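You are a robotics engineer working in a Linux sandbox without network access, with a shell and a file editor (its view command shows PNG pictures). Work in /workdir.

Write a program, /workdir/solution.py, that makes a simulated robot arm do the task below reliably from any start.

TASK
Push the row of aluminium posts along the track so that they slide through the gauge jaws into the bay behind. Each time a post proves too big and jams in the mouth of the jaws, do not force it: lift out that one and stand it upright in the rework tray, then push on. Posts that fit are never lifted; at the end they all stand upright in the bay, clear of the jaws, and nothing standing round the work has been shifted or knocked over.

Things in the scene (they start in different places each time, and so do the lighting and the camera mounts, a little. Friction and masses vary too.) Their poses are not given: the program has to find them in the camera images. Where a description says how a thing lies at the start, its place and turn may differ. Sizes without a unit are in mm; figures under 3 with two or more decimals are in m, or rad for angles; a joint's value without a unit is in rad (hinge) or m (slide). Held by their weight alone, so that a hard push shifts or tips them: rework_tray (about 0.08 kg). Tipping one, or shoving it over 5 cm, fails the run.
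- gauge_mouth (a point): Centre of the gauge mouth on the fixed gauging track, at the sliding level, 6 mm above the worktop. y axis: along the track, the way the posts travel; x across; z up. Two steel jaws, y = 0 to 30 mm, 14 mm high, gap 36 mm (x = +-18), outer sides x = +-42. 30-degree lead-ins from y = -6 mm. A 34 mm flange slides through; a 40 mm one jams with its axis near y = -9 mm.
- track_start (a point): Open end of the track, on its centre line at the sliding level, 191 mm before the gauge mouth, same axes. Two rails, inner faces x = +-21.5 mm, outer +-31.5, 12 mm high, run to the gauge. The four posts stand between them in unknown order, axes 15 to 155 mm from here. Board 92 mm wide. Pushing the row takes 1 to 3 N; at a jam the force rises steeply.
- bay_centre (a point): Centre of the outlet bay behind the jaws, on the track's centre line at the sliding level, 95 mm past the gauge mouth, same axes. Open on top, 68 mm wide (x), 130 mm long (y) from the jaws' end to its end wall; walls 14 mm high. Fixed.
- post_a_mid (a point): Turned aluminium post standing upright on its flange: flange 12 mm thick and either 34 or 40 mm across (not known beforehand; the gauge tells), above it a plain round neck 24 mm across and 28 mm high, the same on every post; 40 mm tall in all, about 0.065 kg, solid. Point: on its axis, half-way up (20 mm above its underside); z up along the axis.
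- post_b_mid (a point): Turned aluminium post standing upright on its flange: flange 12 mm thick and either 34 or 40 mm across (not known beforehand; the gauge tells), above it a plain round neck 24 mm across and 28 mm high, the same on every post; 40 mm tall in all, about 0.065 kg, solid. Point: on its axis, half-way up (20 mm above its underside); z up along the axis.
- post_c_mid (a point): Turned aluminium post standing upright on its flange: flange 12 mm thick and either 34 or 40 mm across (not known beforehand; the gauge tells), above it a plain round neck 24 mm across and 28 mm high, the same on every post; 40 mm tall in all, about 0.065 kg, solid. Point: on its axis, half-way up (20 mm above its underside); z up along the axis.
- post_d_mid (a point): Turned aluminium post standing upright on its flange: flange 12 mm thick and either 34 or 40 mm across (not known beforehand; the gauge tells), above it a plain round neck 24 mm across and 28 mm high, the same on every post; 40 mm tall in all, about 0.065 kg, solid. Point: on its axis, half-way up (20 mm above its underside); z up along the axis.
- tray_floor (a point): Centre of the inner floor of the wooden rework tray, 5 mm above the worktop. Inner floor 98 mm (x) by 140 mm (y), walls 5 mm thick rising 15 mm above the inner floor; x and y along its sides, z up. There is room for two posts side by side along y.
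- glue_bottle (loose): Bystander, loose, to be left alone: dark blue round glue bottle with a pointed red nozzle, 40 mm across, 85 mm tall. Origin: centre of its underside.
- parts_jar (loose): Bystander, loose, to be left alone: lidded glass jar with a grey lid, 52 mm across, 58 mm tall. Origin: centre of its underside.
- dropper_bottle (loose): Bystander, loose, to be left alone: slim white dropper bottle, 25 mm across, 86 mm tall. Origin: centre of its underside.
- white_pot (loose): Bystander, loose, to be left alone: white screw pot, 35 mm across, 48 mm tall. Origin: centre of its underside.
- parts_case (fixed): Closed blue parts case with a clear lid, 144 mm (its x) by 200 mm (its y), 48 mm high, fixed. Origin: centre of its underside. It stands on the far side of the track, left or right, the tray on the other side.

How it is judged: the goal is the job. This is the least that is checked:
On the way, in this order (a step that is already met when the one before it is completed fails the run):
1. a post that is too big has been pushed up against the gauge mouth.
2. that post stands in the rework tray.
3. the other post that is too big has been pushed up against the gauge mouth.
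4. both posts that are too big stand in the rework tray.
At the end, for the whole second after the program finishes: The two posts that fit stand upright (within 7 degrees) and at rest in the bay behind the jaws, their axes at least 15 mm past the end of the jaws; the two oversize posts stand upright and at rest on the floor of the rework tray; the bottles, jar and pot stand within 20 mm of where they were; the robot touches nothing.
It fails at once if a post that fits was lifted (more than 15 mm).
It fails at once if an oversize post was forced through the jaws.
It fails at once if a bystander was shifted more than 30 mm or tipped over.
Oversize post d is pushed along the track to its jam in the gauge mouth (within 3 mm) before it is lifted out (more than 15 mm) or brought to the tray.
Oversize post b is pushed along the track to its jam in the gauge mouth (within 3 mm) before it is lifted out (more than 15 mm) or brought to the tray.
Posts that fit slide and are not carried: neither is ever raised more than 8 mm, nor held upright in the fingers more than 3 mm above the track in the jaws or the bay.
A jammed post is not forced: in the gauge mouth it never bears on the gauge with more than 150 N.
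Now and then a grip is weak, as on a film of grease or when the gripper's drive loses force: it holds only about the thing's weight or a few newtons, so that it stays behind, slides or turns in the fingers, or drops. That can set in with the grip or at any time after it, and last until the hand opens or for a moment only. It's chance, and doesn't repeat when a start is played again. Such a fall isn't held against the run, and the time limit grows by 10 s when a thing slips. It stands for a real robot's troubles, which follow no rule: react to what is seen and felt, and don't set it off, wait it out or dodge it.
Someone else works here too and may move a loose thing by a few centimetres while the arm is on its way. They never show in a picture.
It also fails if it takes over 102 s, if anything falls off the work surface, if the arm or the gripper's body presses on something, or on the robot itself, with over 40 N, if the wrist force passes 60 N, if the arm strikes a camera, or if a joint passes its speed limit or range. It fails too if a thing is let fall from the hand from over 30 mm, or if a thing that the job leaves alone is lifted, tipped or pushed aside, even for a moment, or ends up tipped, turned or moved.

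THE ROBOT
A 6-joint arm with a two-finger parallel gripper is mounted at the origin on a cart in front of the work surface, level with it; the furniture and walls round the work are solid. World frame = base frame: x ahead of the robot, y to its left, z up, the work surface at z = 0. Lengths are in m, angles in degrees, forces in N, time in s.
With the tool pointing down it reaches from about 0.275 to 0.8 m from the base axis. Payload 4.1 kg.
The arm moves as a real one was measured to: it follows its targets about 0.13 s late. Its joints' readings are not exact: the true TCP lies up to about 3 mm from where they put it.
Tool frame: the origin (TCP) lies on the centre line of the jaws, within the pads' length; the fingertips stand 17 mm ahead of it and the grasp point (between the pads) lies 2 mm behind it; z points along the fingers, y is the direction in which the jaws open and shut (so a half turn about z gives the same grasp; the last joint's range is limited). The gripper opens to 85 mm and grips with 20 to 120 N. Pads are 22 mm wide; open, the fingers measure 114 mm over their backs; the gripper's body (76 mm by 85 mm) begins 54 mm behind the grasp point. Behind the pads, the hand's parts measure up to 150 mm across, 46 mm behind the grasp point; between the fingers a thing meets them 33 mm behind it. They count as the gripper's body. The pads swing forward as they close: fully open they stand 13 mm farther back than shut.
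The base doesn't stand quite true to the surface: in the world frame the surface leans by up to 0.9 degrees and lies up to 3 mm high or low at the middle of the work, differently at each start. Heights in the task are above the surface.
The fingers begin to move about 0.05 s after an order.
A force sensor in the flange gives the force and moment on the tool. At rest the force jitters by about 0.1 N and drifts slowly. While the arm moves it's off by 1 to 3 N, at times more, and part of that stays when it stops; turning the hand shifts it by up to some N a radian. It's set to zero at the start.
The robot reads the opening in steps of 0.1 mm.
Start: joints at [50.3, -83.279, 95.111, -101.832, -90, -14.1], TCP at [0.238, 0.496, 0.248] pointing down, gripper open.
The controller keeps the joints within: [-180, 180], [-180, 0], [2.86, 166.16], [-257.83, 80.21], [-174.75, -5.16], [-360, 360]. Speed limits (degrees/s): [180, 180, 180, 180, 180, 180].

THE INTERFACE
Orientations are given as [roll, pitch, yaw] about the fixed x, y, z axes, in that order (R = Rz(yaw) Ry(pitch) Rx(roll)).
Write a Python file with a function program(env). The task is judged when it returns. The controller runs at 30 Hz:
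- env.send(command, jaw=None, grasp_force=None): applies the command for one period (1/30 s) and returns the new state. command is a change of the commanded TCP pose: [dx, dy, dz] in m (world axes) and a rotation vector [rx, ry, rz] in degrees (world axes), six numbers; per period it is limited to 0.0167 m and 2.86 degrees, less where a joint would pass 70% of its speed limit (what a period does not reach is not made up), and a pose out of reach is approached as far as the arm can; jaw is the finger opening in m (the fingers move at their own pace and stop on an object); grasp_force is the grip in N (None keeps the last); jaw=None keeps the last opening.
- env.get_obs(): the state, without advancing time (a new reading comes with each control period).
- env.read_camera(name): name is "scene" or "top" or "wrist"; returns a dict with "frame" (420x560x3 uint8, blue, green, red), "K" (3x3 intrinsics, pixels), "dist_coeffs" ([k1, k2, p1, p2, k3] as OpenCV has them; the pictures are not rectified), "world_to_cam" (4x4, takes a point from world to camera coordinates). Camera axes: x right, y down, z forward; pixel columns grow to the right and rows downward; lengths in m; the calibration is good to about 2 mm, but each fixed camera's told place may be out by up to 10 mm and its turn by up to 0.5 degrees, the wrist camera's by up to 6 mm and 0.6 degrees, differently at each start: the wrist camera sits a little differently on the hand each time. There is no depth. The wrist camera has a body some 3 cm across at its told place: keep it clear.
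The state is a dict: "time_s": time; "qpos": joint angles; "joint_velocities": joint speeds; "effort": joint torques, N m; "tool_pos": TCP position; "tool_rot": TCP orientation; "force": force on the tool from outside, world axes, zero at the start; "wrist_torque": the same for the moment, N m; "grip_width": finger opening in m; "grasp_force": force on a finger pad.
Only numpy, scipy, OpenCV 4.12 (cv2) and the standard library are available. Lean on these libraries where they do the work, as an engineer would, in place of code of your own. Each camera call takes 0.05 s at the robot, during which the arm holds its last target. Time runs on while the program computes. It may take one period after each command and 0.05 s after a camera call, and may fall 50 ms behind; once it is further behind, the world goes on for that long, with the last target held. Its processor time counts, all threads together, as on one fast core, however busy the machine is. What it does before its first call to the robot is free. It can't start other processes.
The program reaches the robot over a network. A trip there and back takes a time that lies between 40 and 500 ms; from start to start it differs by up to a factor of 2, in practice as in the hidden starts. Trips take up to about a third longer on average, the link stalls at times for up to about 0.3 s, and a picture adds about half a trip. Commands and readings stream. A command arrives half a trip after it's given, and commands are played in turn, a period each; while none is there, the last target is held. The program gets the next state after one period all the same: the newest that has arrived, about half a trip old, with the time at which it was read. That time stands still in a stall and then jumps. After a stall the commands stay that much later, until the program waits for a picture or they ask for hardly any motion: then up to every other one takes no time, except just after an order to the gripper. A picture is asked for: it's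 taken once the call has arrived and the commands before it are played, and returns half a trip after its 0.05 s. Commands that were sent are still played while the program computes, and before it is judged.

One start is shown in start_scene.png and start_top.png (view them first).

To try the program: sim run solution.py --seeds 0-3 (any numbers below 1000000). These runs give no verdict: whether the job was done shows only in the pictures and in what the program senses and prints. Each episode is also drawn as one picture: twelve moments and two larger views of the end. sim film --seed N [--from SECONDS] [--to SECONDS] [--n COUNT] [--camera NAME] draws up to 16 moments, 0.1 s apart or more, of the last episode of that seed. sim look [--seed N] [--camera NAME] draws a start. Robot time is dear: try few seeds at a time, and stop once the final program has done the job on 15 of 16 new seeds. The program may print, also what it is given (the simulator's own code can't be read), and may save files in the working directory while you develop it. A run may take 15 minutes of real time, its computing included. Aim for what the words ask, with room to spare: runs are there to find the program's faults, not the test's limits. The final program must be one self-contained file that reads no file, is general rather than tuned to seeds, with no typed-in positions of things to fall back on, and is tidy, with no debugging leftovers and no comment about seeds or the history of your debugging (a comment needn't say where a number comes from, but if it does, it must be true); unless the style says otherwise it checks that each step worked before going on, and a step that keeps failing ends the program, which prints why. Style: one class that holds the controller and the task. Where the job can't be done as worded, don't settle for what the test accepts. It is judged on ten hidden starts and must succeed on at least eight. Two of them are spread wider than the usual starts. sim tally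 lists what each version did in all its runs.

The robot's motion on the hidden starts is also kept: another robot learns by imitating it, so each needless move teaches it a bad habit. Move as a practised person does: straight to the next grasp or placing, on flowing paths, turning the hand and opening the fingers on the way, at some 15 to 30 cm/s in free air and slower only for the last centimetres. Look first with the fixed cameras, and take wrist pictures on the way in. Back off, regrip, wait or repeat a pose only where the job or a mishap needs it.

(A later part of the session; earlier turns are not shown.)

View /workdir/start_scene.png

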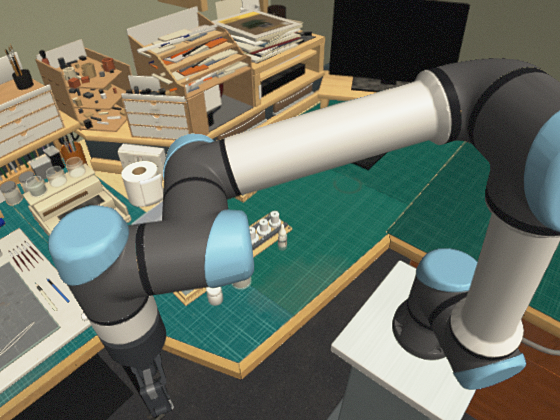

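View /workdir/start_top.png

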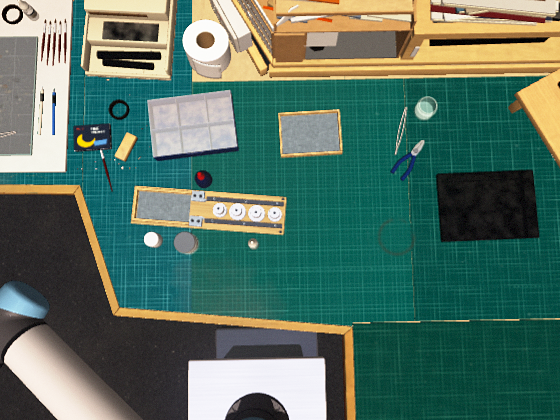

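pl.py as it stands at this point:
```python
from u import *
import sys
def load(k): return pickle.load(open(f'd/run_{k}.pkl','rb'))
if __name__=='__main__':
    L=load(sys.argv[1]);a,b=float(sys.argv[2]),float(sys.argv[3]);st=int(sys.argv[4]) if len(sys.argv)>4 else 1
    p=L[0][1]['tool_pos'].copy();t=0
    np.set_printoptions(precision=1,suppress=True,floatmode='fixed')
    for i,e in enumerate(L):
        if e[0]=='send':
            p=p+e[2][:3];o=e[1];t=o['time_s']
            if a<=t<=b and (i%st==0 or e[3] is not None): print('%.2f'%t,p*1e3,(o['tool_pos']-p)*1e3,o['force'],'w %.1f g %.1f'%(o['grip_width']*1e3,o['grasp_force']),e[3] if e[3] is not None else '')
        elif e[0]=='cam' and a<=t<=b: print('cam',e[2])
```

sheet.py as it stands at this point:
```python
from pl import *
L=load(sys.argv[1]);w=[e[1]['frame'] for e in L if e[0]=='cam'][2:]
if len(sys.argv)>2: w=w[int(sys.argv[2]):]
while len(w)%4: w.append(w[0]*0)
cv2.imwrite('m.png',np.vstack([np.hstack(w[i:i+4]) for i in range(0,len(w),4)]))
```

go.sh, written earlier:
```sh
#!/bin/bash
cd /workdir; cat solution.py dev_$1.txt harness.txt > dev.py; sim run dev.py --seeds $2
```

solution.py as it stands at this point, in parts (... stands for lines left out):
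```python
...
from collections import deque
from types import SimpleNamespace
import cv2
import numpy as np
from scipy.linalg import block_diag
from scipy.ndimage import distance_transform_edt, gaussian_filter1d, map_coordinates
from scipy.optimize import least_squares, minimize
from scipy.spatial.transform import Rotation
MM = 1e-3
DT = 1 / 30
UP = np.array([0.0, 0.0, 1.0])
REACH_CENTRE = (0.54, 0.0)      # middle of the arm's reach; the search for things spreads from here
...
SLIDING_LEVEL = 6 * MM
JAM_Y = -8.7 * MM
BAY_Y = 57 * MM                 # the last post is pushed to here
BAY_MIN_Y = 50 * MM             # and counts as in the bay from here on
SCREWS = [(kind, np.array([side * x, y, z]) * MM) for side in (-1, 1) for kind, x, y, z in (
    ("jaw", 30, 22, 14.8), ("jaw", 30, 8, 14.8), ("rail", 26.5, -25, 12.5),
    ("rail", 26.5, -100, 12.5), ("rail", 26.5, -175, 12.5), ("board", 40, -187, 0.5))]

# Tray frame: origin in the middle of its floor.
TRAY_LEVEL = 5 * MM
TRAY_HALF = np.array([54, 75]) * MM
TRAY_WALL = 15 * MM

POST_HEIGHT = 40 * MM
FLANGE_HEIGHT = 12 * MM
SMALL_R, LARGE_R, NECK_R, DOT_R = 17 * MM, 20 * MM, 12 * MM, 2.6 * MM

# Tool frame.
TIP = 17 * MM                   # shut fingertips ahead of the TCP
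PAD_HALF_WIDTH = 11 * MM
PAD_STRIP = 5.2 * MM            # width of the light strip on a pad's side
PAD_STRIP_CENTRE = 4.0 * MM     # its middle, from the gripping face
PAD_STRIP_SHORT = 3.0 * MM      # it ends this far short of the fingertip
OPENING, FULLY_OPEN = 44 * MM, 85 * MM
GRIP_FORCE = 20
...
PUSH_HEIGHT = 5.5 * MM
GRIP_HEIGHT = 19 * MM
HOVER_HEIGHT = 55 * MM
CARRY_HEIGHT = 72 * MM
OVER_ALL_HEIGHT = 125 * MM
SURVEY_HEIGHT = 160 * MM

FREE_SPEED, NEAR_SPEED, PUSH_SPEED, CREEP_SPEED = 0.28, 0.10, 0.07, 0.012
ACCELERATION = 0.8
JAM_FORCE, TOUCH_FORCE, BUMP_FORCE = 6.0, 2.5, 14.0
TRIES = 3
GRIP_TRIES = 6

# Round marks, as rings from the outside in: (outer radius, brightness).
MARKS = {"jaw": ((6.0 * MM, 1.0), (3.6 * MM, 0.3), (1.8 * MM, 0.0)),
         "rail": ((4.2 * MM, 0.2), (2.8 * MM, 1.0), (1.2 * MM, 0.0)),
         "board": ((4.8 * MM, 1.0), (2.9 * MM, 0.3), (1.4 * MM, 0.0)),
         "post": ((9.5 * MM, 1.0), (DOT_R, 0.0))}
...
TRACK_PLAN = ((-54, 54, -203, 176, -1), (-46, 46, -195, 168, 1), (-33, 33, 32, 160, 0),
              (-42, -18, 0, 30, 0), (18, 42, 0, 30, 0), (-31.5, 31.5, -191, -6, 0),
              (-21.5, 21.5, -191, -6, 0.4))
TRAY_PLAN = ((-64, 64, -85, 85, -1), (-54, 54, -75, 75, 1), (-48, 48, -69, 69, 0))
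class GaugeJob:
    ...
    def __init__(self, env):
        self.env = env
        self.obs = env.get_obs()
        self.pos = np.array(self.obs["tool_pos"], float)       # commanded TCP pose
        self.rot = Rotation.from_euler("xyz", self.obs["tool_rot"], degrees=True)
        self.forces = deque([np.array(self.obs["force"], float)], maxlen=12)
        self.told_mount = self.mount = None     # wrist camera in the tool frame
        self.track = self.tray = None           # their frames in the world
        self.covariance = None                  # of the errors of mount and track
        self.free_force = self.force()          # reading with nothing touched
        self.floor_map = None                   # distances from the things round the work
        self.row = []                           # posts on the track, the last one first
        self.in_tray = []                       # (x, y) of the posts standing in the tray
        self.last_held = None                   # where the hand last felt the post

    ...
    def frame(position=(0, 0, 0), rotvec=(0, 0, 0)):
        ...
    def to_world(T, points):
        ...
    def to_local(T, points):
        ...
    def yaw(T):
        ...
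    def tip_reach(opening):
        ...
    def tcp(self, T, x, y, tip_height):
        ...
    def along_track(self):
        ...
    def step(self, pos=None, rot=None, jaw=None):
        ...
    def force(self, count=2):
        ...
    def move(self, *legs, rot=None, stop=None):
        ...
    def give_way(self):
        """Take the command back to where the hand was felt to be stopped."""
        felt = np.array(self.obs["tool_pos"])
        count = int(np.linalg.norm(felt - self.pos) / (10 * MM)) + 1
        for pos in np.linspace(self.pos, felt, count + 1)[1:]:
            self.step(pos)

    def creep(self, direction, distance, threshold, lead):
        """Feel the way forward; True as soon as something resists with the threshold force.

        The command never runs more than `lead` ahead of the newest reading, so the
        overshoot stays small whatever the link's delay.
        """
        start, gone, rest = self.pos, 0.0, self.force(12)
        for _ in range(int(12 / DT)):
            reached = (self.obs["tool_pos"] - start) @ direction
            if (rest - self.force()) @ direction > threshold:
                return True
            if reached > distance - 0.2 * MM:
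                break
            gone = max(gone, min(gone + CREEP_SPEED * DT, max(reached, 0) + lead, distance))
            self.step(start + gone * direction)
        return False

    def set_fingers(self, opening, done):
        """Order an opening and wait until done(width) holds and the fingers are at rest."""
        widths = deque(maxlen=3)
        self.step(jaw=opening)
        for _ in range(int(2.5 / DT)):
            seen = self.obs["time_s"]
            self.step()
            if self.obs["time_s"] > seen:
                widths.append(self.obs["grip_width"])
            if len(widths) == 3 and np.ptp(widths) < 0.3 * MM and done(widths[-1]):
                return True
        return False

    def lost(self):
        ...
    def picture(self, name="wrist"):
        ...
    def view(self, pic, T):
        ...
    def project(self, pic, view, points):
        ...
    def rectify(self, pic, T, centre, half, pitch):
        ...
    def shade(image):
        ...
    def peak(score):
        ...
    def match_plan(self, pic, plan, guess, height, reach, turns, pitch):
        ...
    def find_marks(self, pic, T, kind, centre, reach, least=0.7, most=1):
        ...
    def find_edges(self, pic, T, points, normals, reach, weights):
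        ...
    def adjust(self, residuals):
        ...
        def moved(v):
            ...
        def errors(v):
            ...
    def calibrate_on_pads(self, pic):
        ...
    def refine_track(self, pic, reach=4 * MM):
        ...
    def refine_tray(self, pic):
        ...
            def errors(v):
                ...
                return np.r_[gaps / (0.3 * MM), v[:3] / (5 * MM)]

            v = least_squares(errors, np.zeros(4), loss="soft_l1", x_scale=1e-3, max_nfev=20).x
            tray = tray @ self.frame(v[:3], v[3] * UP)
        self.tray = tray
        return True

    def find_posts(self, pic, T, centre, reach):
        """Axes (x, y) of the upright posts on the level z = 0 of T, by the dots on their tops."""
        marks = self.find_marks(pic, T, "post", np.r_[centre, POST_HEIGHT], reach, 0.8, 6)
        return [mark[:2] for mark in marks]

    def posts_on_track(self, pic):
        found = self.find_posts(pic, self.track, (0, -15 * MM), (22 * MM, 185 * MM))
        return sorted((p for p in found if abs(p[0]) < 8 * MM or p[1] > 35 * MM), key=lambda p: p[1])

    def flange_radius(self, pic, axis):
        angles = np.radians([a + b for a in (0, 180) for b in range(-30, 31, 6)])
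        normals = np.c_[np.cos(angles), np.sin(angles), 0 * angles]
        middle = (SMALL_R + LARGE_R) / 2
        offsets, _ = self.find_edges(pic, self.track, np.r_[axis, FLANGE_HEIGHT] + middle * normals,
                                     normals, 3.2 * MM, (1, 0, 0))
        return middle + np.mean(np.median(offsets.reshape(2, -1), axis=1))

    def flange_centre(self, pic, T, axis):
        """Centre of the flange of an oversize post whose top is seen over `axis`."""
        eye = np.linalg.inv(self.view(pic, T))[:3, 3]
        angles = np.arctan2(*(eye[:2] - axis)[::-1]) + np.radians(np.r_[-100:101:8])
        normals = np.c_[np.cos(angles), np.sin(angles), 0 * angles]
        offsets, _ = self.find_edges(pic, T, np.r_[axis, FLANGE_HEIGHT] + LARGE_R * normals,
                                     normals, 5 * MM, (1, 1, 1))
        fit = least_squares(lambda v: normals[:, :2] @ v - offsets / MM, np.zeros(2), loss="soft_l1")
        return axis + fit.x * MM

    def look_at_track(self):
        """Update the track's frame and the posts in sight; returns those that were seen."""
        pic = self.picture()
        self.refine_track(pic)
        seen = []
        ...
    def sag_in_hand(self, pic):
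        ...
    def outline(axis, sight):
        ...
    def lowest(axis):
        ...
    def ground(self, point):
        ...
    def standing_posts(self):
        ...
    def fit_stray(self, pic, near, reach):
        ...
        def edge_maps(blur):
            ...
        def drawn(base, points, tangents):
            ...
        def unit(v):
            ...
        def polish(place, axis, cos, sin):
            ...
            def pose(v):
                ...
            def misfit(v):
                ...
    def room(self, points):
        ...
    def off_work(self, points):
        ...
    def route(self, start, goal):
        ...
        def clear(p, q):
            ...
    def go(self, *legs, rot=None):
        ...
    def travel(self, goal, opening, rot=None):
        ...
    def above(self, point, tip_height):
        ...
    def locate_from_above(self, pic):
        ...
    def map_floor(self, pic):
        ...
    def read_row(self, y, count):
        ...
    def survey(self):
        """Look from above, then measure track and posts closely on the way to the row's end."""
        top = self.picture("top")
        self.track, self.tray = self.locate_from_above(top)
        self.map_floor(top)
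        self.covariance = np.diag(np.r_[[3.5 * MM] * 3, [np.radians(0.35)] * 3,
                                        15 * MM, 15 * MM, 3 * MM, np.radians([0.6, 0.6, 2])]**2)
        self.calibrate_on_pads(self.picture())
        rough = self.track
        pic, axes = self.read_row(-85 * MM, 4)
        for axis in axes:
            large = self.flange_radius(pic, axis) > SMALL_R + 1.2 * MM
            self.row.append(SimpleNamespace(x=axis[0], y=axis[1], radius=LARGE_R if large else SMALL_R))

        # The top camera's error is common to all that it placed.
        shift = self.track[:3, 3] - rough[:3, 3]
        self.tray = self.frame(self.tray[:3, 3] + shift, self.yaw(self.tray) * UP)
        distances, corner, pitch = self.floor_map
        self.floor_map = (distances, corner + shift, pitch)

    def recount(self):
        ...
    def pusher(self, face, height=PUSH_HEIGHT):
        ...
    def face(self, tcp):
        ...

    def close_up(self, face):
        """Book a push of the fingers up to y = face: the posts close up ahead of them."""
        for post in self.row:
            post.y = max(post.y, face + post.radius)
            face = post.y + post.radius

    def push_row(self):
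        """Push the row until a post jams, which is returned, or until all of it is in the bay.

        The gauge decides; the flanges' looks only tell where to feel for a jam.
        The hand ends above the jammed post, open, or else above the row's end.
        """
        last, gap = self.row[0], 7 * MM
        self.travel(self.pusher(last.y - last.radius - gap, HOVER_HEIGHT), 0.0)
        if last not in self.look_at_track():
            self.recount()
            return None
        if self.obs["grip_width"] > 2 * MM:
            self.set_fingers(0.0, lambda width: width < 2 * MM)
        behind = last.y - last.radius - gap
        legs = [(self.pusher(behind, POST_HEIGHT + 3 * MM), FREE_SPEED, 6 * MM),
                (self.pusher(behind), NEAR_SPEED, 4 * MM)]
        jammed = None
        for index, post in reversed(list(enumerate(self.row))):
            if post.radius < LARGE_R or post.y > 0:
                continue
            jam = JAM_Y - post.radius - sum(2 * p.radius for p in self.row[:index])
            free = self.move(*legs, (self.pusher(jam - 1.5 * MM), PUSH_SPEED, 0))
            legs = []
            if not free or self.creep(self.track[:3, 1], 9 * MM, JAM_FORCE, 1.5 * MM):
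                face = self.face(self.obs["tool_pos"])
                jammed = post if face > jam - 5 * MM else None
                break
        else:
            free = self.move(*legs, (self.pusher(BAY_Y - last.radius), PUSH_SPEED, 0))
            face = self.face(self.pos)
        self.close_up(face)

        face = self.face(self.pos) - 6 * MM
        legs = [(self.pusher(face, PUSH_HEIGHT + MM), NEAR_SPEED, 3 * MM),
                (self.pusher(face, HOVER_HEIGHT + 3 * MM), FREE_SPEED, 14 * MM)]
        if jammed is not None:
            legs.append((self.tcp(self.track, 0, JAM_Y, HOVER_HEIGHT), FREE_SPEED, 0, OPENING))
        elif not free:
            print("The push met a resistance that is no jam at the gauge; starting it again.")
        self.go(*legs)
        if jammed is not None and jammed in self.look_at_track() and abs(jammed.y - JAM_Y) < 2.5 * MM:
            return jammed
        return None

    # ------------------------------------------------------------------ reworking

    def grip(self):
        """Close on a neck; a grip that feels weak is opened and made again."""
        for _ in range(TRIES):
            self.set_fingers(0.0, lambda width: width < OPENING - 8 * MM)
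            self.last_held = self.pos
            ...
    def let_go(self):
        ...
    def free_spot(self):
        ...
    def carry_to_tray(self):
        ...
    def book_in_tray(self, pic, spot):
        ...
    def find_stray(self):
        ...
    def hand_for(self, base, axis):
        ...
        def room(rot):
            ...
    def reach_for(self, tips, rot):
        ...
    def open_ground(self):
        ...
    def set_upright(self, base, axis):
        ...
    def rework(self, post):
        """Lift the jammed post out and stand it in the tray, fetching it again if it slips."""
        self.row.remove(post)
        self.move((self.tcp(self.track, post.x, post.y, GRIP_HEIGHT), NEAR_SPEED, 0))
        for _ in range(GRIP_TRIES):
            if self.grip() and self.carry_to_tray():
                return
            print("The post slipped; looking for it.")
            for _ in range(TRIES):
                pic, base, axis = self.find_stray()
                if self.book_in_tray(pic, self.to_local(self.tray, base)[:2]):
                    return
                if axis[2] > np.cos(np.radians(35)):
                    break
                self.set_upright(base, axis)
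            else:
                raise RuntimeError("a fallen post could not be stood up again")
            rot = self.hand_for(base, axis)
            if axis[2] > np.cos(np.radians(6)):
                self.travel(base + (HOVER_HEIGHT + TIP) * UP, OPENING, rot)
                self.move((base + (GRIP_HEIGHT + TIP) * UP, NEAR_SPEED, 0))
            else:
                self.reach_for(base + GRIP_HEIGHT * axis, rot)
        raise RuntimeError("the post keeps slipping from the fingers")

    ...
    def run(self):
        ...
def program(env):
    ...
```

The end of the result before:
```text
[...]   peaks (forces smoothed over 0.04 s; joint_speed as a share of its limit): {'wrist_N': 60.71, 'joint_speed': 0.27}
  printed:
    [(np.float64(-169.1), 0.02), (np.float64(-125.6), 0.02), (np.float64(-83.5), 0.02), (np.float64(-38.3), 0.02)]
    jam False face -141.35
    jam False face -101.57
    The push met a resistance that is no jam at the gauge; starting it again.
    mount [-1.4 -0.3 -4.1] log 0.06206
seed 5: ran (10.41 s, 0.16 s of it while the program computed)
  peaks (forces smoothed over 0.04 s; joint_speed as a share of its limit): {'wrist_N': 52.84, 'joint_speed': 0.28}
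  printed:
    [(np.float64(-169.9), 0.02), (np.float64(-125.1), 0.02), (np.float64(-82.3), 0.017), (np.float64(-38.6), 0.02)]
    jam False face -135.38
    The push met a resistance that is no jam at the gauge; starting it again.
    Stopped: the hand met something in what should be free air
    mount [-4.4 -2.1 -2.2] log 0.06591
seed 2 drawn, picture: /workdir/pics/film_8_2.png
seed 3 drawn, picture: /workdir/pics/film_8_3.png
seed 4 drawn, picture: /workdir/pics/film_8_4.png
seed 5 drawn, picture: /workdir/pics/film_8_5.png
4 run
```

```bash
cd /workdir; python3 - <<'E'
from pl import *
o=[]
for k in('0.06206','0.06591','0.05789','0.07192'):
    L=load(k);w=[e[1]['frame'] for e in L if e[0]=='cam'][2]
    c=w[20:340,220:360];o.append(c);o.append(cv2.cvtColor(c[...,0],cv2.COLOR_GRAY2BGR))
cv2.imwrite('m.png',cv2.resize(np.hstack(o),None,fx=1.8,fy=1.8,interpolation=cv2.INTER_CUBIC))
E
```

View /workdir/m.png

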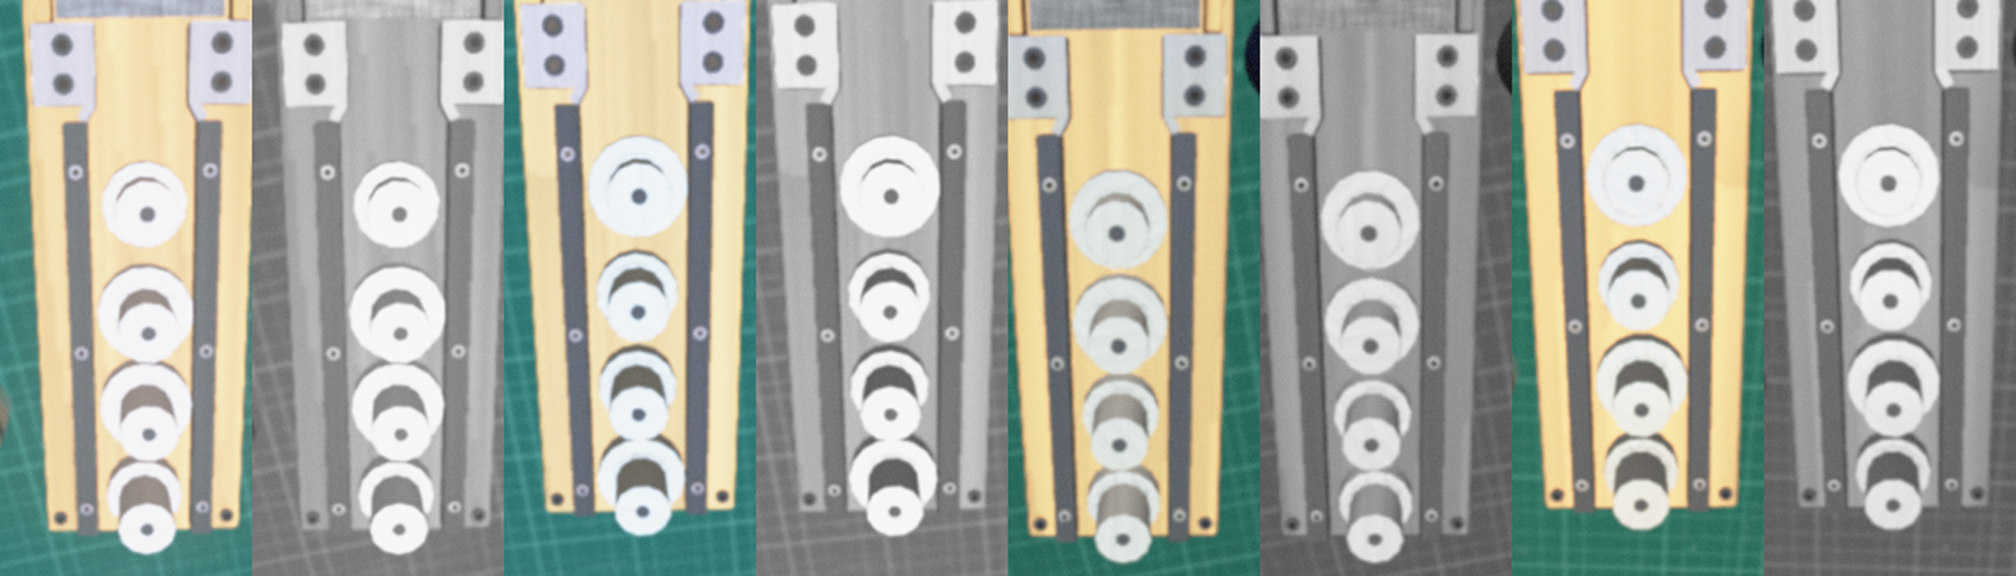

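```bash
cd /workdir; python3 - <<'E'
s=open('solution.py').read()
def rep(a,b):
    global s
    assert s.count(a)==1,a
    s=s.replace(a,b)
def between(a,b,new):
    global s
    i=s.index(a);j=s.index(b,i);s=s[:i]+new+s[j:]
between("    def flange_radius","    def flange_centre",'''    def flange_radius(self, pic, axis):
        """How far a flange's white reaches out over the wood, to its left and right."""
        def blue(points):
            pixels = self.project(pic, self.view(pic, self.track), points)
            return map_coordinates(pic.image[..., 0], [pixels[..., 1], pixels[..., 0]], order=1)

        angles = np.radians([a + b for a in (0, 180) for b in range(-20, 41, 6)] * np.repeat([1, 1], 11))
        angles[11:] = np.pi - angles[:11]
        spokes = np.c_[np.cos(angles), np.sin(angles), 0 * angles]
        inner, pitch = 14.5 * MM, 0.25 * MM
        radii = inner + (np.arange(30) + 0.5) * pitch
        profiles = blue(np.r_[axis, FLANGE_HEIGHT] + radii[:, None] * spokes[:, None])
        wood = np.median(blue([(x * MM, axis[1] + y * MM, 0) for x in (-39, 39) for y in range(0, 30, 3)]))
        whiteness = (profiles - wood) / max(np.median(profiles[:, :4]) - wood, 1)
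        reach = inner + pitch * np.cumprod(whiteness > 0.5, axis=1).sum(axis=1)
        return np.median(reach.reshape(2, -1), axis=1).mean()

''')
rep('''        angles = np.radians([a + b for a in (0, 180) for b in range(-20, 41, 6)] * np.repeat([1, 1], 11))
        angles[11:] = np.pi - angles[:11]
''','''        angles = np.radians(np.r_[-20:41:6, 140:201:6])
''')
rep('''        for axis in axes:
            large = self.flange_radius(pic, axis) > SMALL_R + 1.2 * MM
            self.row.append(SimpleNamespace(x=axis[0], y=axis[1], radius=LARGE_R if large else SMALL_R))
''','''        radii = [self.flange_radius(pic, axis) for axis in axes]
        plain = np.allclose(sorted(radii), [SMALL_R, SMALL_R, LARGE_R, LARGE_R], rtol=0, atol=1.1 * MM)
        for (x, y), radius in zip(axes, radii):     # when in doubt, any post may jam
            small = plain and radius < (SMALL_R + LARGE_R) / 2
            self.row.append(SimpleNamespace(x=x, y=y, radius=SMALL_R if small else LARGE_R))
        print("radii", np.round(radii, 5) / MM)
''')
rep('''        for pos in np.linspace(self.pos, felt, count + 1)[1:]:
            self.step(pos)
''','''        for pos in np.linspace(self.pos, felt, count + 1)[1:]:
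            self.step(pos)
        for _ in range(int(0.6 / DT)):
            self.step()
''')
between("    def creep(","    def set_fingers",'''    def creep(self, direction, distance, threshold, lead):
        """Feel the way forward; True as soon as something resists with the threshold force.

        The command never runs more than `lead` ahead of the newest reading, so the
        overshoot stays small whatever the link's delay.  Far on, it may run twice that.
        """
        start, gone, rest = self.pos, 0.0, self.force(12)
        for _ in range(int((5 + distance / (3 * MM)) / DT)):
            reached = (self.obs["tool_pos"] - start) @ direction
            if (rest - self.force()) @ direction > threshold:
                return True
            if reached > distance - 0.2 * MM:
                return False
            allowed = max(reached, 0) + lead * (2 if reached > 25 * MM else 1)
            gone = max(gone, min(gone + CREEP_SPEED * DT, allowed, distance))
            self.step(start + gone * direction)
        raise RuntimeError("the arm does not follow its commands")

''')
rep("0.07, 0.012","0.07, 0.015")
between("    def push_row(","    # ------------------------------------------------------------------ reworking",'''    def next_jam(self):
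        """Where the fingers will be when the first post that looks too big meets the gauge."""
        faces = [JAM_Y - post.radius - sum(2 * p.radius for p in self.row[:index])
                 for index, post in enumerate(self.row) if post.radius > SMALL_R and post.y < 0]
        return min(faces, default=None)

    def in_mouth(self, posts):
        """The post that sits where only a flange too big for the jaws can be held."""
        return next((p for p in posts if abs(p.y - JAM_Y) < 2.5 * MM and abs(p.x) < 1.5 * MM), None)

    def push_row(self):
        """Push the row until a post jams, which is returned, or until all of it is in the bay.

        The gauge decides; the flanges' looks only tell where to slow down and feel.
        The hand ends above the jammed post, open, or else above the row's end.
        """
        last, gap = self.row[0], 7 * MM
        self.travel(self.pusher(last.y - last.radius - gap, HOVER_HEIGHT), 0.0)
        if last not in self.look_at_track():
            self.recount()
            return None
        if self.obs["grip_width"] > 2 * MM and not self.set_fingers(0.0, lambda width: width < 2 * MM):
            raise RuntimeError("the fingers do not shut")

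        behind, jam, end = last.y - last.radius - gap, self.next_jam(), BAY_Y - last.radius
        slow = end if jam is None else max(jam - 1.5 * MM, behind)
        resisted = not self.move((self.pusher(behind, POST_HEIGHT + 3 * MM), FREE_SPEED, 6 * MM),
                                 (self.pusher(behind), NEAR_SPEED, 4 * MM),
                                 (self.pusher(slow), PUSH_SPEED, 0))
        if jam is not None and not resisted:
            resisted = self.creep(self.track[:3, 1], end - slow, JAM_FORCE, 1.5 * MM)
        self.close_up(self.face(self.pos) - (2 * MM if resisted else 0))

        face = self.face(self.pos) - 6 * MM
        withdraw = [(self.pusher(face, self.to_local(self.track, self.pos)[2] - TIP + MM), NEAR_SPEED, 3 * MM),
                    (self.pusher(face, HOVER_HEIGHT + 3 * MM), FREE_SPEED, 14 * MM)]
        if not resisted:
            self.go(*withdraw)
            return None
        over_mouth = self.tcp(self.track, 0, JAM_Y, HOVER_HEIGHT)
        self.go(*withdraw, (over_mouth, FREE_SPEED, 0, OPENING))
        jammed = self.in_mouth(self.look_at_track())
        if jammed is None:
            self.recount()
            jammed = self.in_mouth(self.row)
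            if jammed is not None:
                self.travel(over_mouth, OPENING)
        return jammed

''')
rep("TRAY_WALL = 15 * MM","TRAY_RIM = 13.2 * MM            # height at which the walls' outline is seen from above")
s=s.replace("TRAY_WALL","TRAY_RIM")
rep('''        self.floor_map = None  ''','''        self.top_error = None                   # true place less the one the top camera gives
        self.floor_map = None  ''')
rep('''        shift = self.track[:3, 3] - rough[:3, 3]
        self.tray = self.frame(self.tray[:3, 3] + shift, self.yaw(self.tray) * UP)
''','''        self.top_error = self.track[:3, 3] - rough[:3, 3]
        self.tray = self.frame(self.top_error) @ self.tray
''')
rep("corner + shift, pitch)","corner + self.top_error, pitch)")
rep('''    def find_posts(''','''    def follow_tray(self):
        """Catch up with a tray that someone has moved, if the top camera has a clear view of it."""
        tray, score = self.match_plan(self.picture("top"), TRAY_PLAN, self.frame(-self.top_error) @ self.tray,
                                      8 * MM, 60 * MM, range(-20, 21, 4), 3 * MM)
        tray = self.frame(self.top_error) @ tray
        print("follow", score, (tray - self.tray)[:3, 3] / MM)
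        if score > 0.7 and np.linalg.norm((tray - self.tray)[:3, 3]) > 6 * MM:
            self.tray = tray

    def find_posts(''')
rep('''        self.row.remove(post)
''','''        self.row.remove(post)
        self.follow_tray()
''')
rep('''            if axis[2] > np.cos(np.radians(6)):
                self.travel(''','''            if axis[2] > np.cos(np.radians(6)):
                base[2] = max(self.ground(base), base[2] - 4 * MM)
                base[:2] += next(iter(self.find_posts(pic, self.frame(base), (0, 0), 5 * MM)), 0)
                self.travel(''')
open('solution.py','w').write(s)
E
cat > rp.py <<'E'
from pl import *
import solution as s, glob, time
def job_at(L,i):
    cams=[e for e in L if e[0]=='cam']
    class Env:
        def get_obs(_): return L[0][1]
        def send(_,*a,**k): return L[0][1]
        def read_camera(_,n): return _.d
    e=Env();j=s.GaugeJob(e);e.d=cams[1][1];j.picture()
    n=cams[min(i+1,len(cams)-1)];j.mount,j.track,j.tray=n[3:6]
    e.d=cams[i][1];return j,j.picture(cams[i][2])
if __name__=='__main__':
  for f in sorted(glob.glob('d/run_*')):
    L=load(f[6:-4]);j,p=job_at(L,2)
    print(f,[round(j.flange_radius(p,a)*1e3,2) for a in j.posts_on_track(p)])
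E
python3 rp.py
cat > dev_drop.txt <<'E'
class Dev(GaugeJob):
    armed=None
    def rework(self,post):
        self.armed=MODES.pop(0); super().rework(post)
    def step(self,pos=None,rot=None,jaw=None):
        if self.armed and abs(self.obs['grip_width']-.024)<.002 and self.obs['grasp_force']>5:
            x=self.to_local(self.track,self.pos); t=(abs(self.to_local(self.tray,self.pos)[:2])-TRAY_HALF).max()
            k,v=self.armed
            if (k=='x' and abs(x[0])>v) or (k=='t' and t<v):
                self.armed=None; self.n=0; print('forced drop',k,v,self.obs['time_s']); jaw=.034
        if hasattr(self,'n'):
            self.n+=1
            if self.n==6: jaw=0.0
        super().step(pos,rot,jaw)
    def run(self):
        try: super().run()
        finally: self.picture('top')
E
cp dev_drop.txt dev_d1.txt; echo "MODES=[('t',.014),('x',.02)]" >> dev_d1.txt;  ./go.sh d1 4-5
```

```text
d/run_0.05789.pkl [np.float64(16.5), np.float64(16.5), np.float64(19.5), np.float64(19.5)]
d/run_0.06188.pkl [np.float64(19.5), np.float64(16.62), np.float64(16.75), np.float64(19.62)]
d/run_0.06206.pkl [np.float64(17.0), np.float64(19.88), np.float64(19.88), np.float64(17.0)]
d/run_0.06508.pkl [np.float64(16.5), np.float64(19.38), np.float64(19.5), np.float64(16.5)]
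d/run_0.06591.pkl [np.float64(19.62), np.float64(16.75), np.float64(16.75), np.float64(19.88)]
d/run_0.07192.pkl [np.float64(16.5), np.float64(19.5), np.float64(16.62), np.float64(19.62)]
seed 4: ran (60.07 s, 1.44 s of it while the program computed)
  peaks (forces smoothed over 0.04 s; joint_speed as a share of its limit): {'wrist_N': 9.59, 'joint_speed': 0.33}
  printed:
    radii [17.   20.   19.88 17.  ]
    [(np.float64(-169.1), 0.017), (np.float64(-125.6), 0.02), (np.float64(-83.5), 0.02), (np.float64(-38.3), 0.017)]
    follow 0.9166824221611023 [-0.02285645  0.134384    0.        ]
    forced drop t 0.014 11.925
    The post slipped; looking for it.
    stray [ 89.41518529 -91.7896966   15.4174595 ] [-0.96534721  0.07717187 -0.24929755] 0.6673868769450814
    stray [ -32.58871958 -280.08147176   -5.98368274] [0.02519751 0.03040735 0.99921993] 0.8288049718061717
    sag 0.0013312060101959412
    touch True 1.760971068863481
    follow 0.8766974806785583 [-1.72811022 -2.90223953  0.        ]
    forced drop x 0.02 45.6667
    The post slipped; looking for it.
    stray [ 71.26222402 -26.46116002  -6.59111933] [0.00734538 0.01392955 0.999876  ] 0.8432614882163164
    sag 0.0002709463856745332
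    touch True -0.9069967938283956
    Done: 2 posts stand in the bay and 2 in the rework tray.
    mount [-1.6 -0.1 -4.3] log 0.06206
seed 5: ran (80.94 s, 2.19 s of it while the program computed)
  peaks (forces smoothed over 0.04 s; joint_speed as a share of its limit): {'wrist_N': 10.84, 'joint_speed': 0.3}
  printed:
    radii [19.75 16.75 16.88 19.88]
    [(np.float64(-169.9), 0.02), (np.float64(-125.1), 0.017), (np.float64(-82.3), 0.017), (np.float64(-38.6), 0.02)]
    follow 0.8905659317970276 [-0.15232929 -0.18671812  0.        ]
    forced drop t 0.014 11.6167
    The post slipped; looking for it.
    stray [ 83.98551411 127.98935888  14.67337071] [-0.96478179  0.01563677 -0.26258633] 0.7315189459614485
    stray [ -49.62958025 -288.97027996   -6.36793335] [0.01780206 0.00759091 0.99981271] 0.8277474504115128
    sag 0.0006403402447711851
    touch True 2.1712251288069604
    follow 0.8357943892478943 [ 1.02572132 -4.45752924  0.        ]
    forced drop x 0.02 47.2667
    The post slipped; looking for it.
    stray [ 25.42544959 -18.59355741  20.19927613] [ 0.94079805 -0.31053845 -0.13588561] 0.3694537155629108
    stray [139.40519253   5.07388475  17.65272179] [-0.93467601  0.19880587 -0.29471509] 0.8050327588127426
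    stray [ -47.12819001 -282.28338302   -6.64914199] [0.00245132 0.00275761 0.99999319] 0.8448184490669417
    sag 0.0005981066987214423
    touch True 0.3848281781194708
    Done: 2 posts stand in the bay and 2 in the rework tray.
    mount [-5.1 -2.  -2.6] log 0.06591
seed 4 drawn, picture: /workdir/pics/film_10_4.png
seed 5 drawn, picture: /workdir/pics/film_10_5.png
2 run
```

View /workdir/pics/film_10_5.png

```bash
cd /workdir; python3 sheet.py 0.06591; sim film --seed 5 --from 12 --to 40 --n 16
```

View /workdir/m.png

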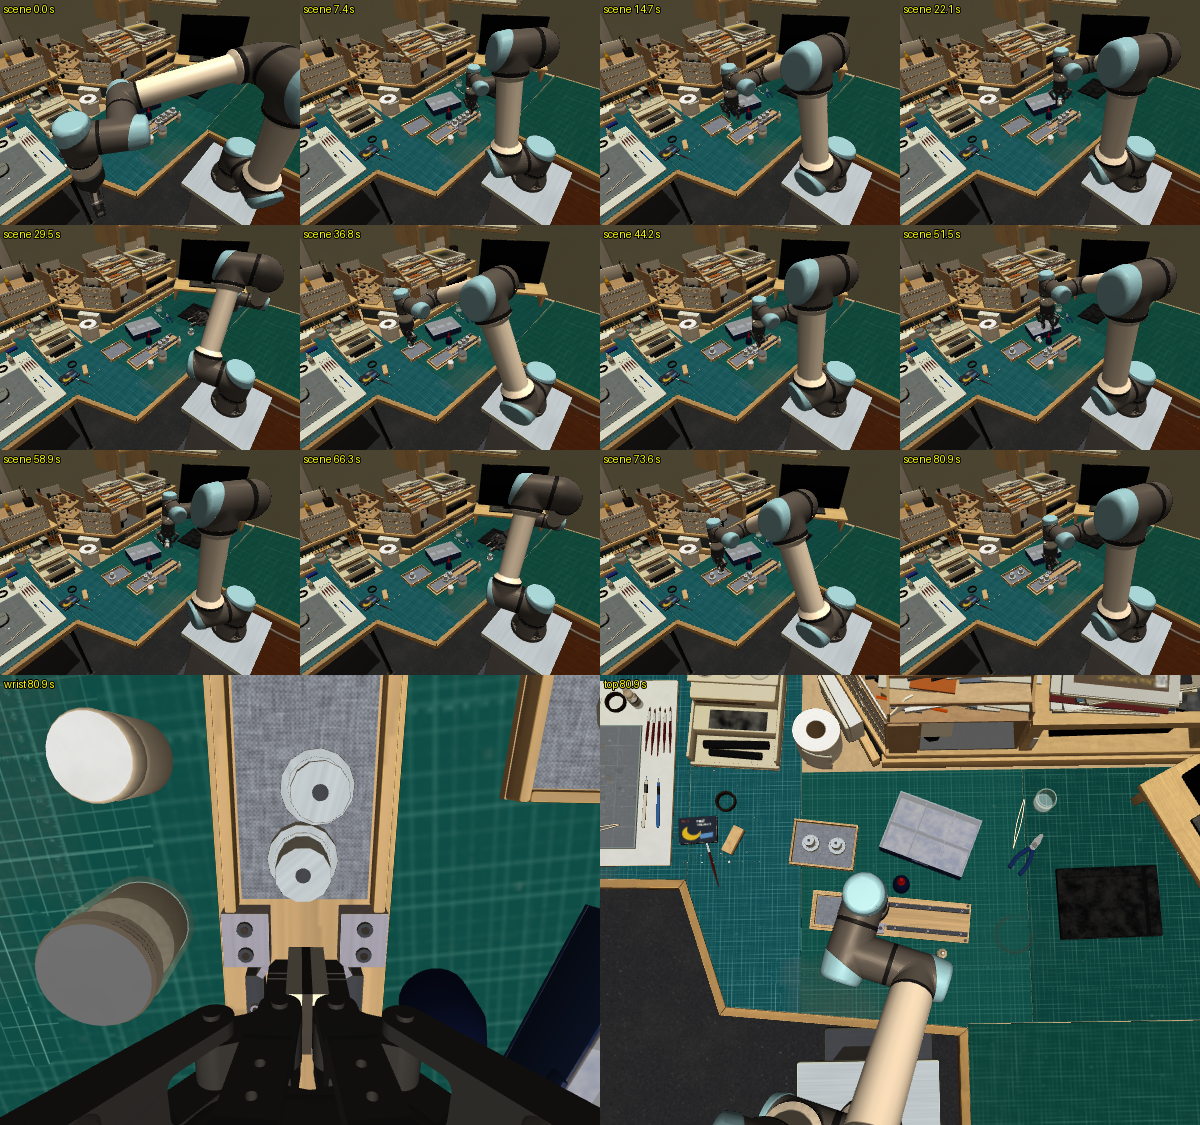

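```text
picture: /workdir/pics/part_0_5.png
```

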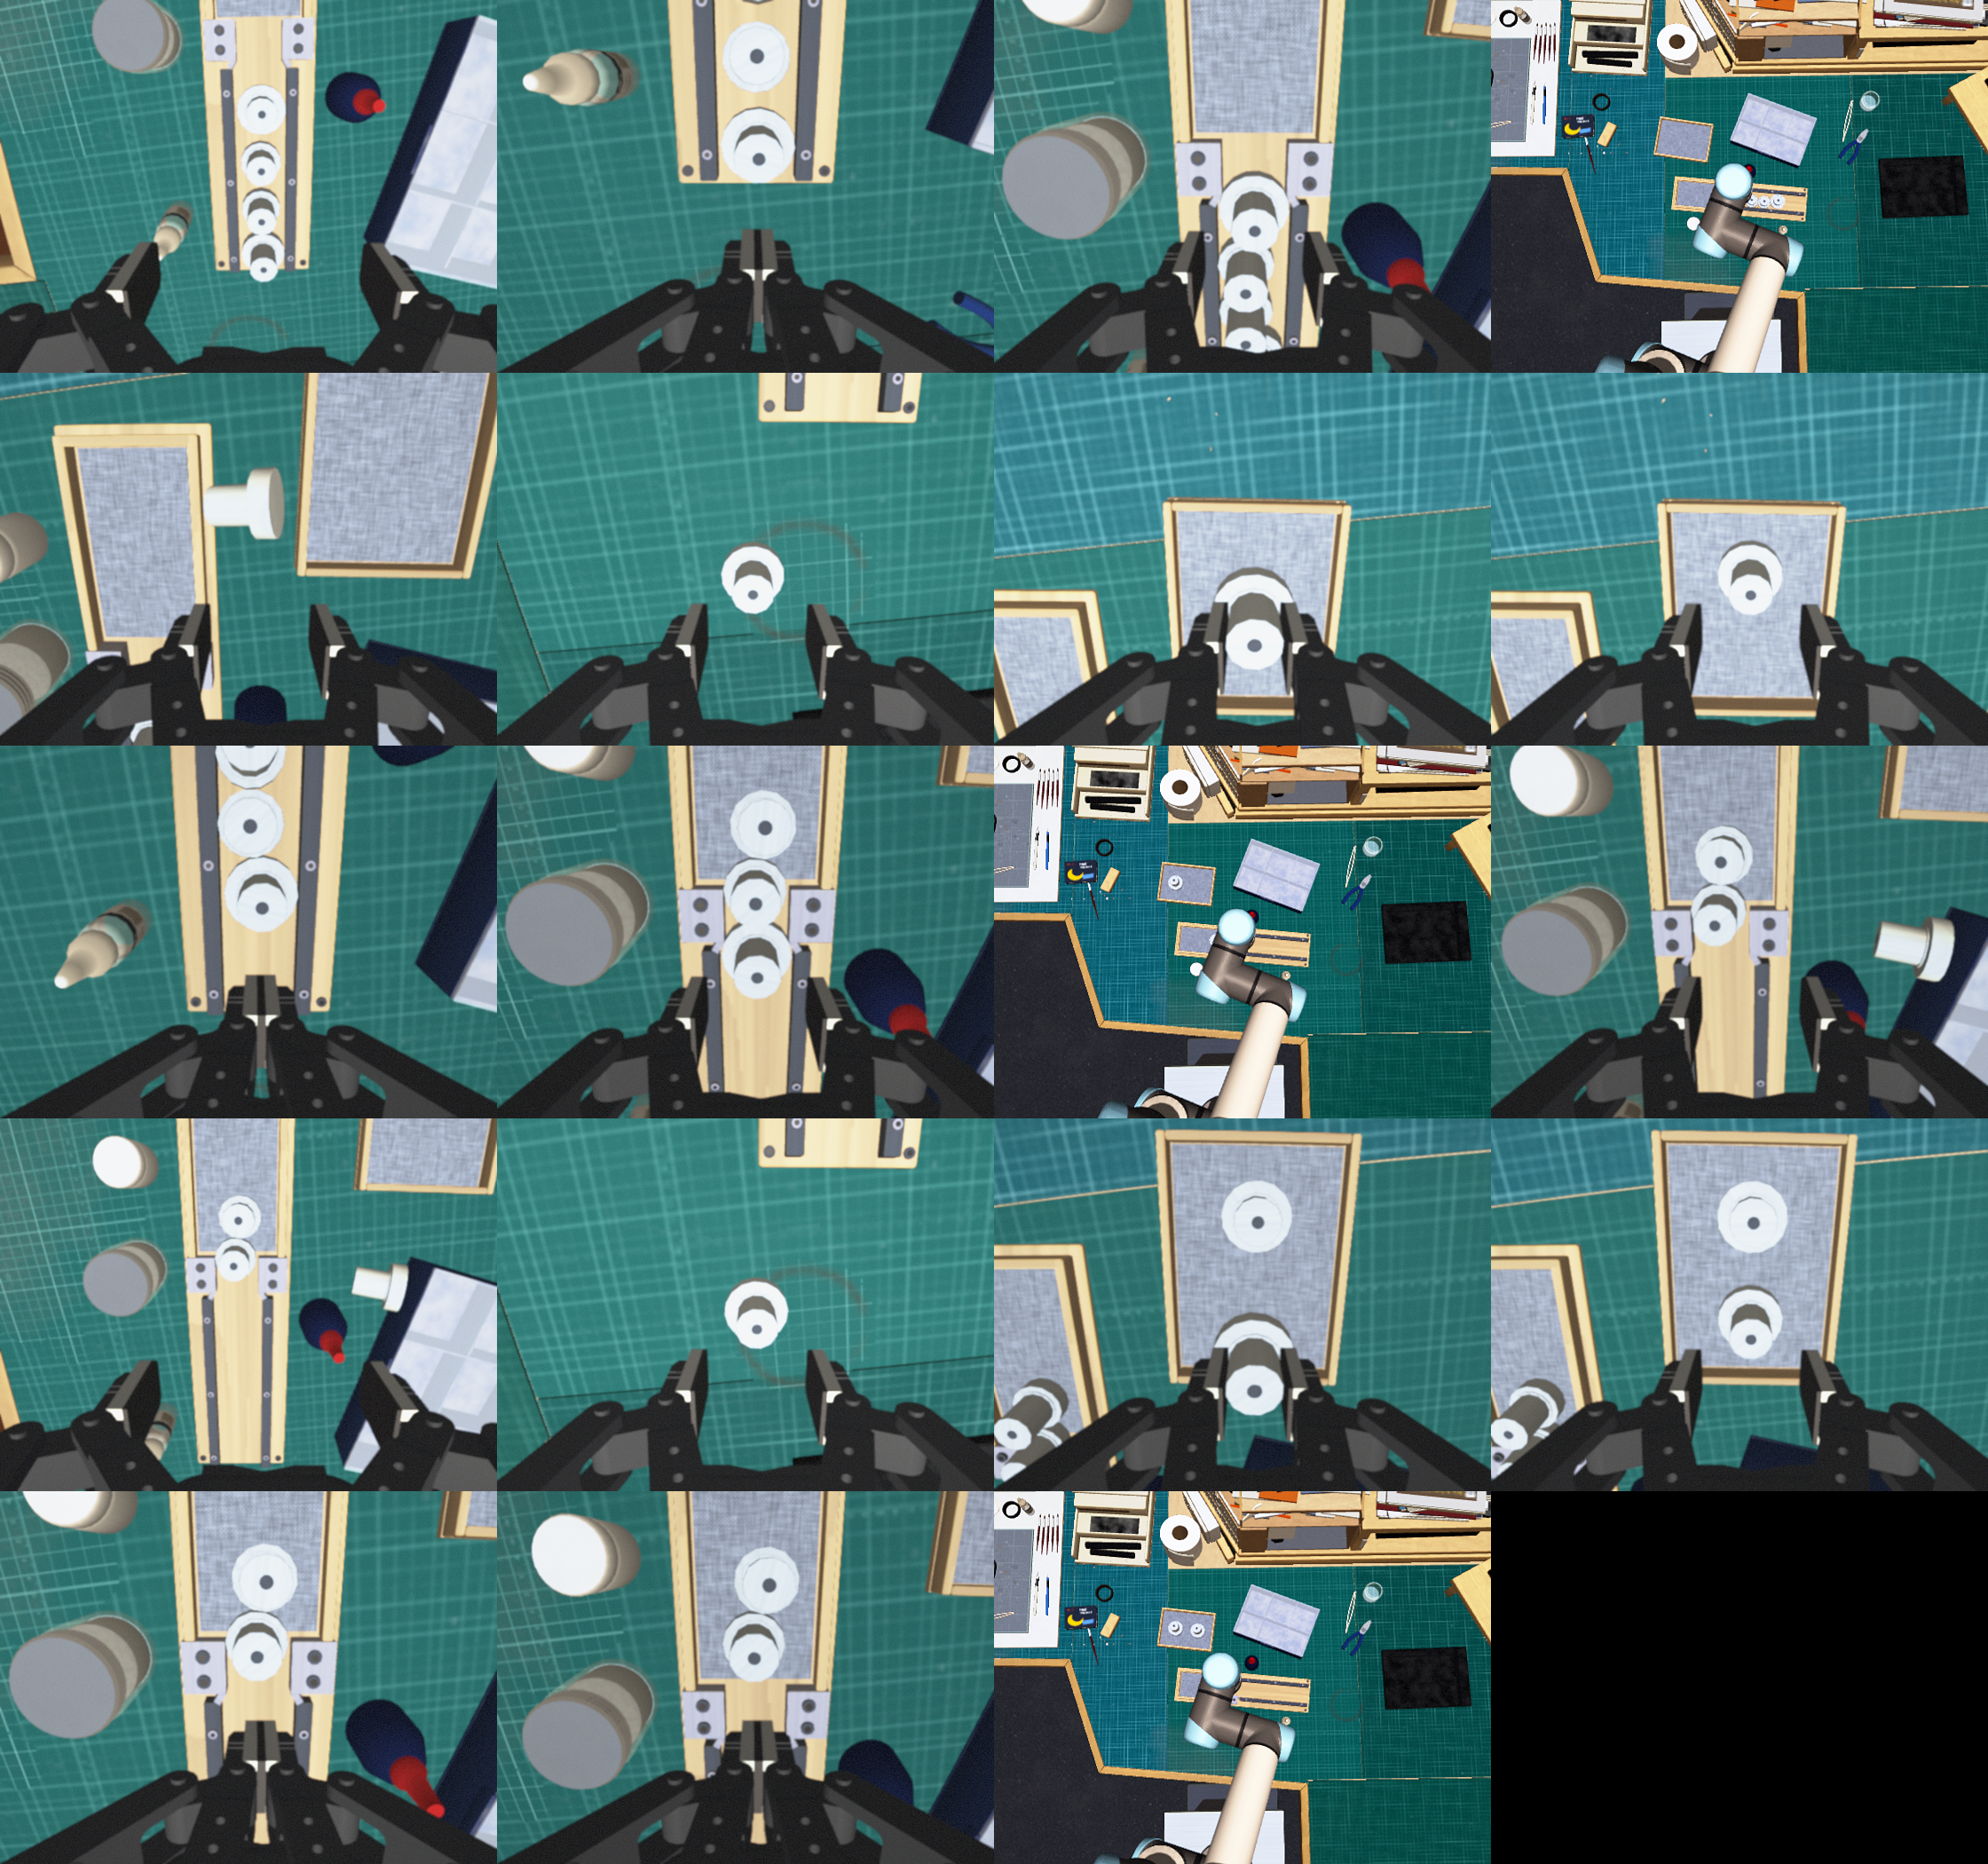

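```bash
cd /workdir; cat > ts.py <<'E'
from rp import *
from types import SimpleNamespace as NS
for f in sorted(glob.glob('d/run_*')):
    L=load(f[6:-4]);n=sum(e[0]=='cam' for e in L)
    for i in range(2,n-1):
        j,p=job_at(L,i)
        if p.tool is None: continue
        t=j.to_local(j.track,p.tool[:3,3])
        if abs(t[0])>40e-3 or (abs(t[1]+.0087)>.015 and i!=2): continue
        ax=j.posts_on_track(p);allp=[NS(x=a[0],y=a[1]) for a in ax]
        m=j.in_mouth(allp);out=''
        near=p.tool[:3,3]
        if m:
            j.row=[q for q in allp if q is not m];t0=time.process_time()
            b,a,q=j.fit_stray(p,near,.06);out+=f'true {q:.2f} err {(j.to_local(j.track,b)-[m.x,m.y,0])*1e3} tilt {np.degrees(np.arccos(a[2])):.1f} {time.process_time()-t0:.2f}s'
        j.row=allp;b,a,q=j.fit_stray(p,near,.06 if i!=2 else .3);out+=f' | none {q:.2f} {(j.to_local(j.track,b)*1e3).round()} tilt {np.degrees(np.arccos(a[2])):.0f}'
        print(f[6:-4],i,out)
E
python3 ts.py
cat > fin.py <<'E'
from pl import *
o=[]
for k in sys.argv[1:]:
    t=[e[1]['frame'] for e in load(k) if e[0]=='cam' and e[2]=='top'];a,b=t[0][70:330,110:420],t[-1][70:330,110:420]
    o.append(np.vstack([b,np.clip(cv2.absdiff(a,b)*2.,0,255).astype(np.uint8)]))
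while len(o)%4:o.append(o[0]*0)
cv2.imwrite('m.png',cv2.resize(np.vstack([np.hstack(o[i:i+4]) for i in range(0,len(o),4)]),None,fx=1.5,fy=1.5))
E
python3 fin.py 0.06206 0.06591 0.05789 0.07192
```

View /workdir/m.png

```text
0.05789 2  | none 0.55 [ 142. -203.   20.] tilt 89
0.05789 4 true 0.70 err [-0.2934 -1.1238 -1.4738] tilt 0.9 0.36s | none 0.38 [-28. -68.  20.] tilt 88
0.05789 8 true 0.72 err [ 0.1211 -1.8502 -2.9754] tilt 0.5 0.38s | none 0.49 [40. 25. 22.] tilt 104
0.06188 2  | none 0.56 [-128. -204.   14.] tilt 89
0.06188 4 true 0.77 err [ 0.0121 -1.9642 -3.8631] tilt 0.4 0.38s | none 0.38 [-22. -63.  21.] tilt 81
0.06206 2  | none 0.49 [ 122. -186.   14.] tilt 88
0.06206 4 true 0.63 err [ 0.1719 -1.4564 -2.6265] tilt 1.0 0.40s | none 0.41 [ 29. -64.  20.] tilt 88
0.06206 11 true 0.62 err [-0.1208 -1.4057 -2.3672] tilt 1.4 0.41s | none 0.43 [29. -8. 23.] tilt 107
0.06206 13  | none 0.84 [ 71. -26.  -6.] tilt 2
0.06508 2  | none 0.43 [-146. -190.   17.] tilt 86
0.06508 4 true 0.55 err [-0.0066 -3.2824  0.0744] tilt 5.1 0.37s | none 0.38 [ 26. -68.  20.] tilt 90
0.06508 8 true 0.62 err [-0.2117 -2.3961 -4.0138] tilt 1.9 0.37s | none 0.36 [ 29. -64.  20.] tilt 90
0.06591 2  | none 0.32 [-58.  17.  22.] tilt 105
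0.06591 4 true 0.75 err [-0.3395 -1.1092 -1.8717] tilt 1.0 0.39s | none 0.51 [-32. -68.  25.] tilt 107
0.06591 11 true 0.66 err [ 0.0866 -1.7688 -3.6376] tilt 0.3 0.39s | none 0.35 [-55.  18.  26.] tilt 109
0.06591 18  | none 0.37 [-36. -26.  20.] tilt 87
0.07192 2  | none 0.42 [70. 10. -3.] tilt 7
0.07192 4 true 0.73 err [-0.056  -2.2861 -5.0116] tilt 0.8 0.39s | none 0.38 [30. -7. 22.] tilt 102
0.07192 8 true 0.55 err [ 0.1052 -3.0614  0.4586] tilt 5.3 0.36s | none 0.35 [-0. 16. 19.] tilt 80
0.07192 9 true 0.58 err [ 0.1822 -2.2772  0.0715] tilt 3.5 0.37s | none 0.29 [31. -9. 25.] tilt 109
```

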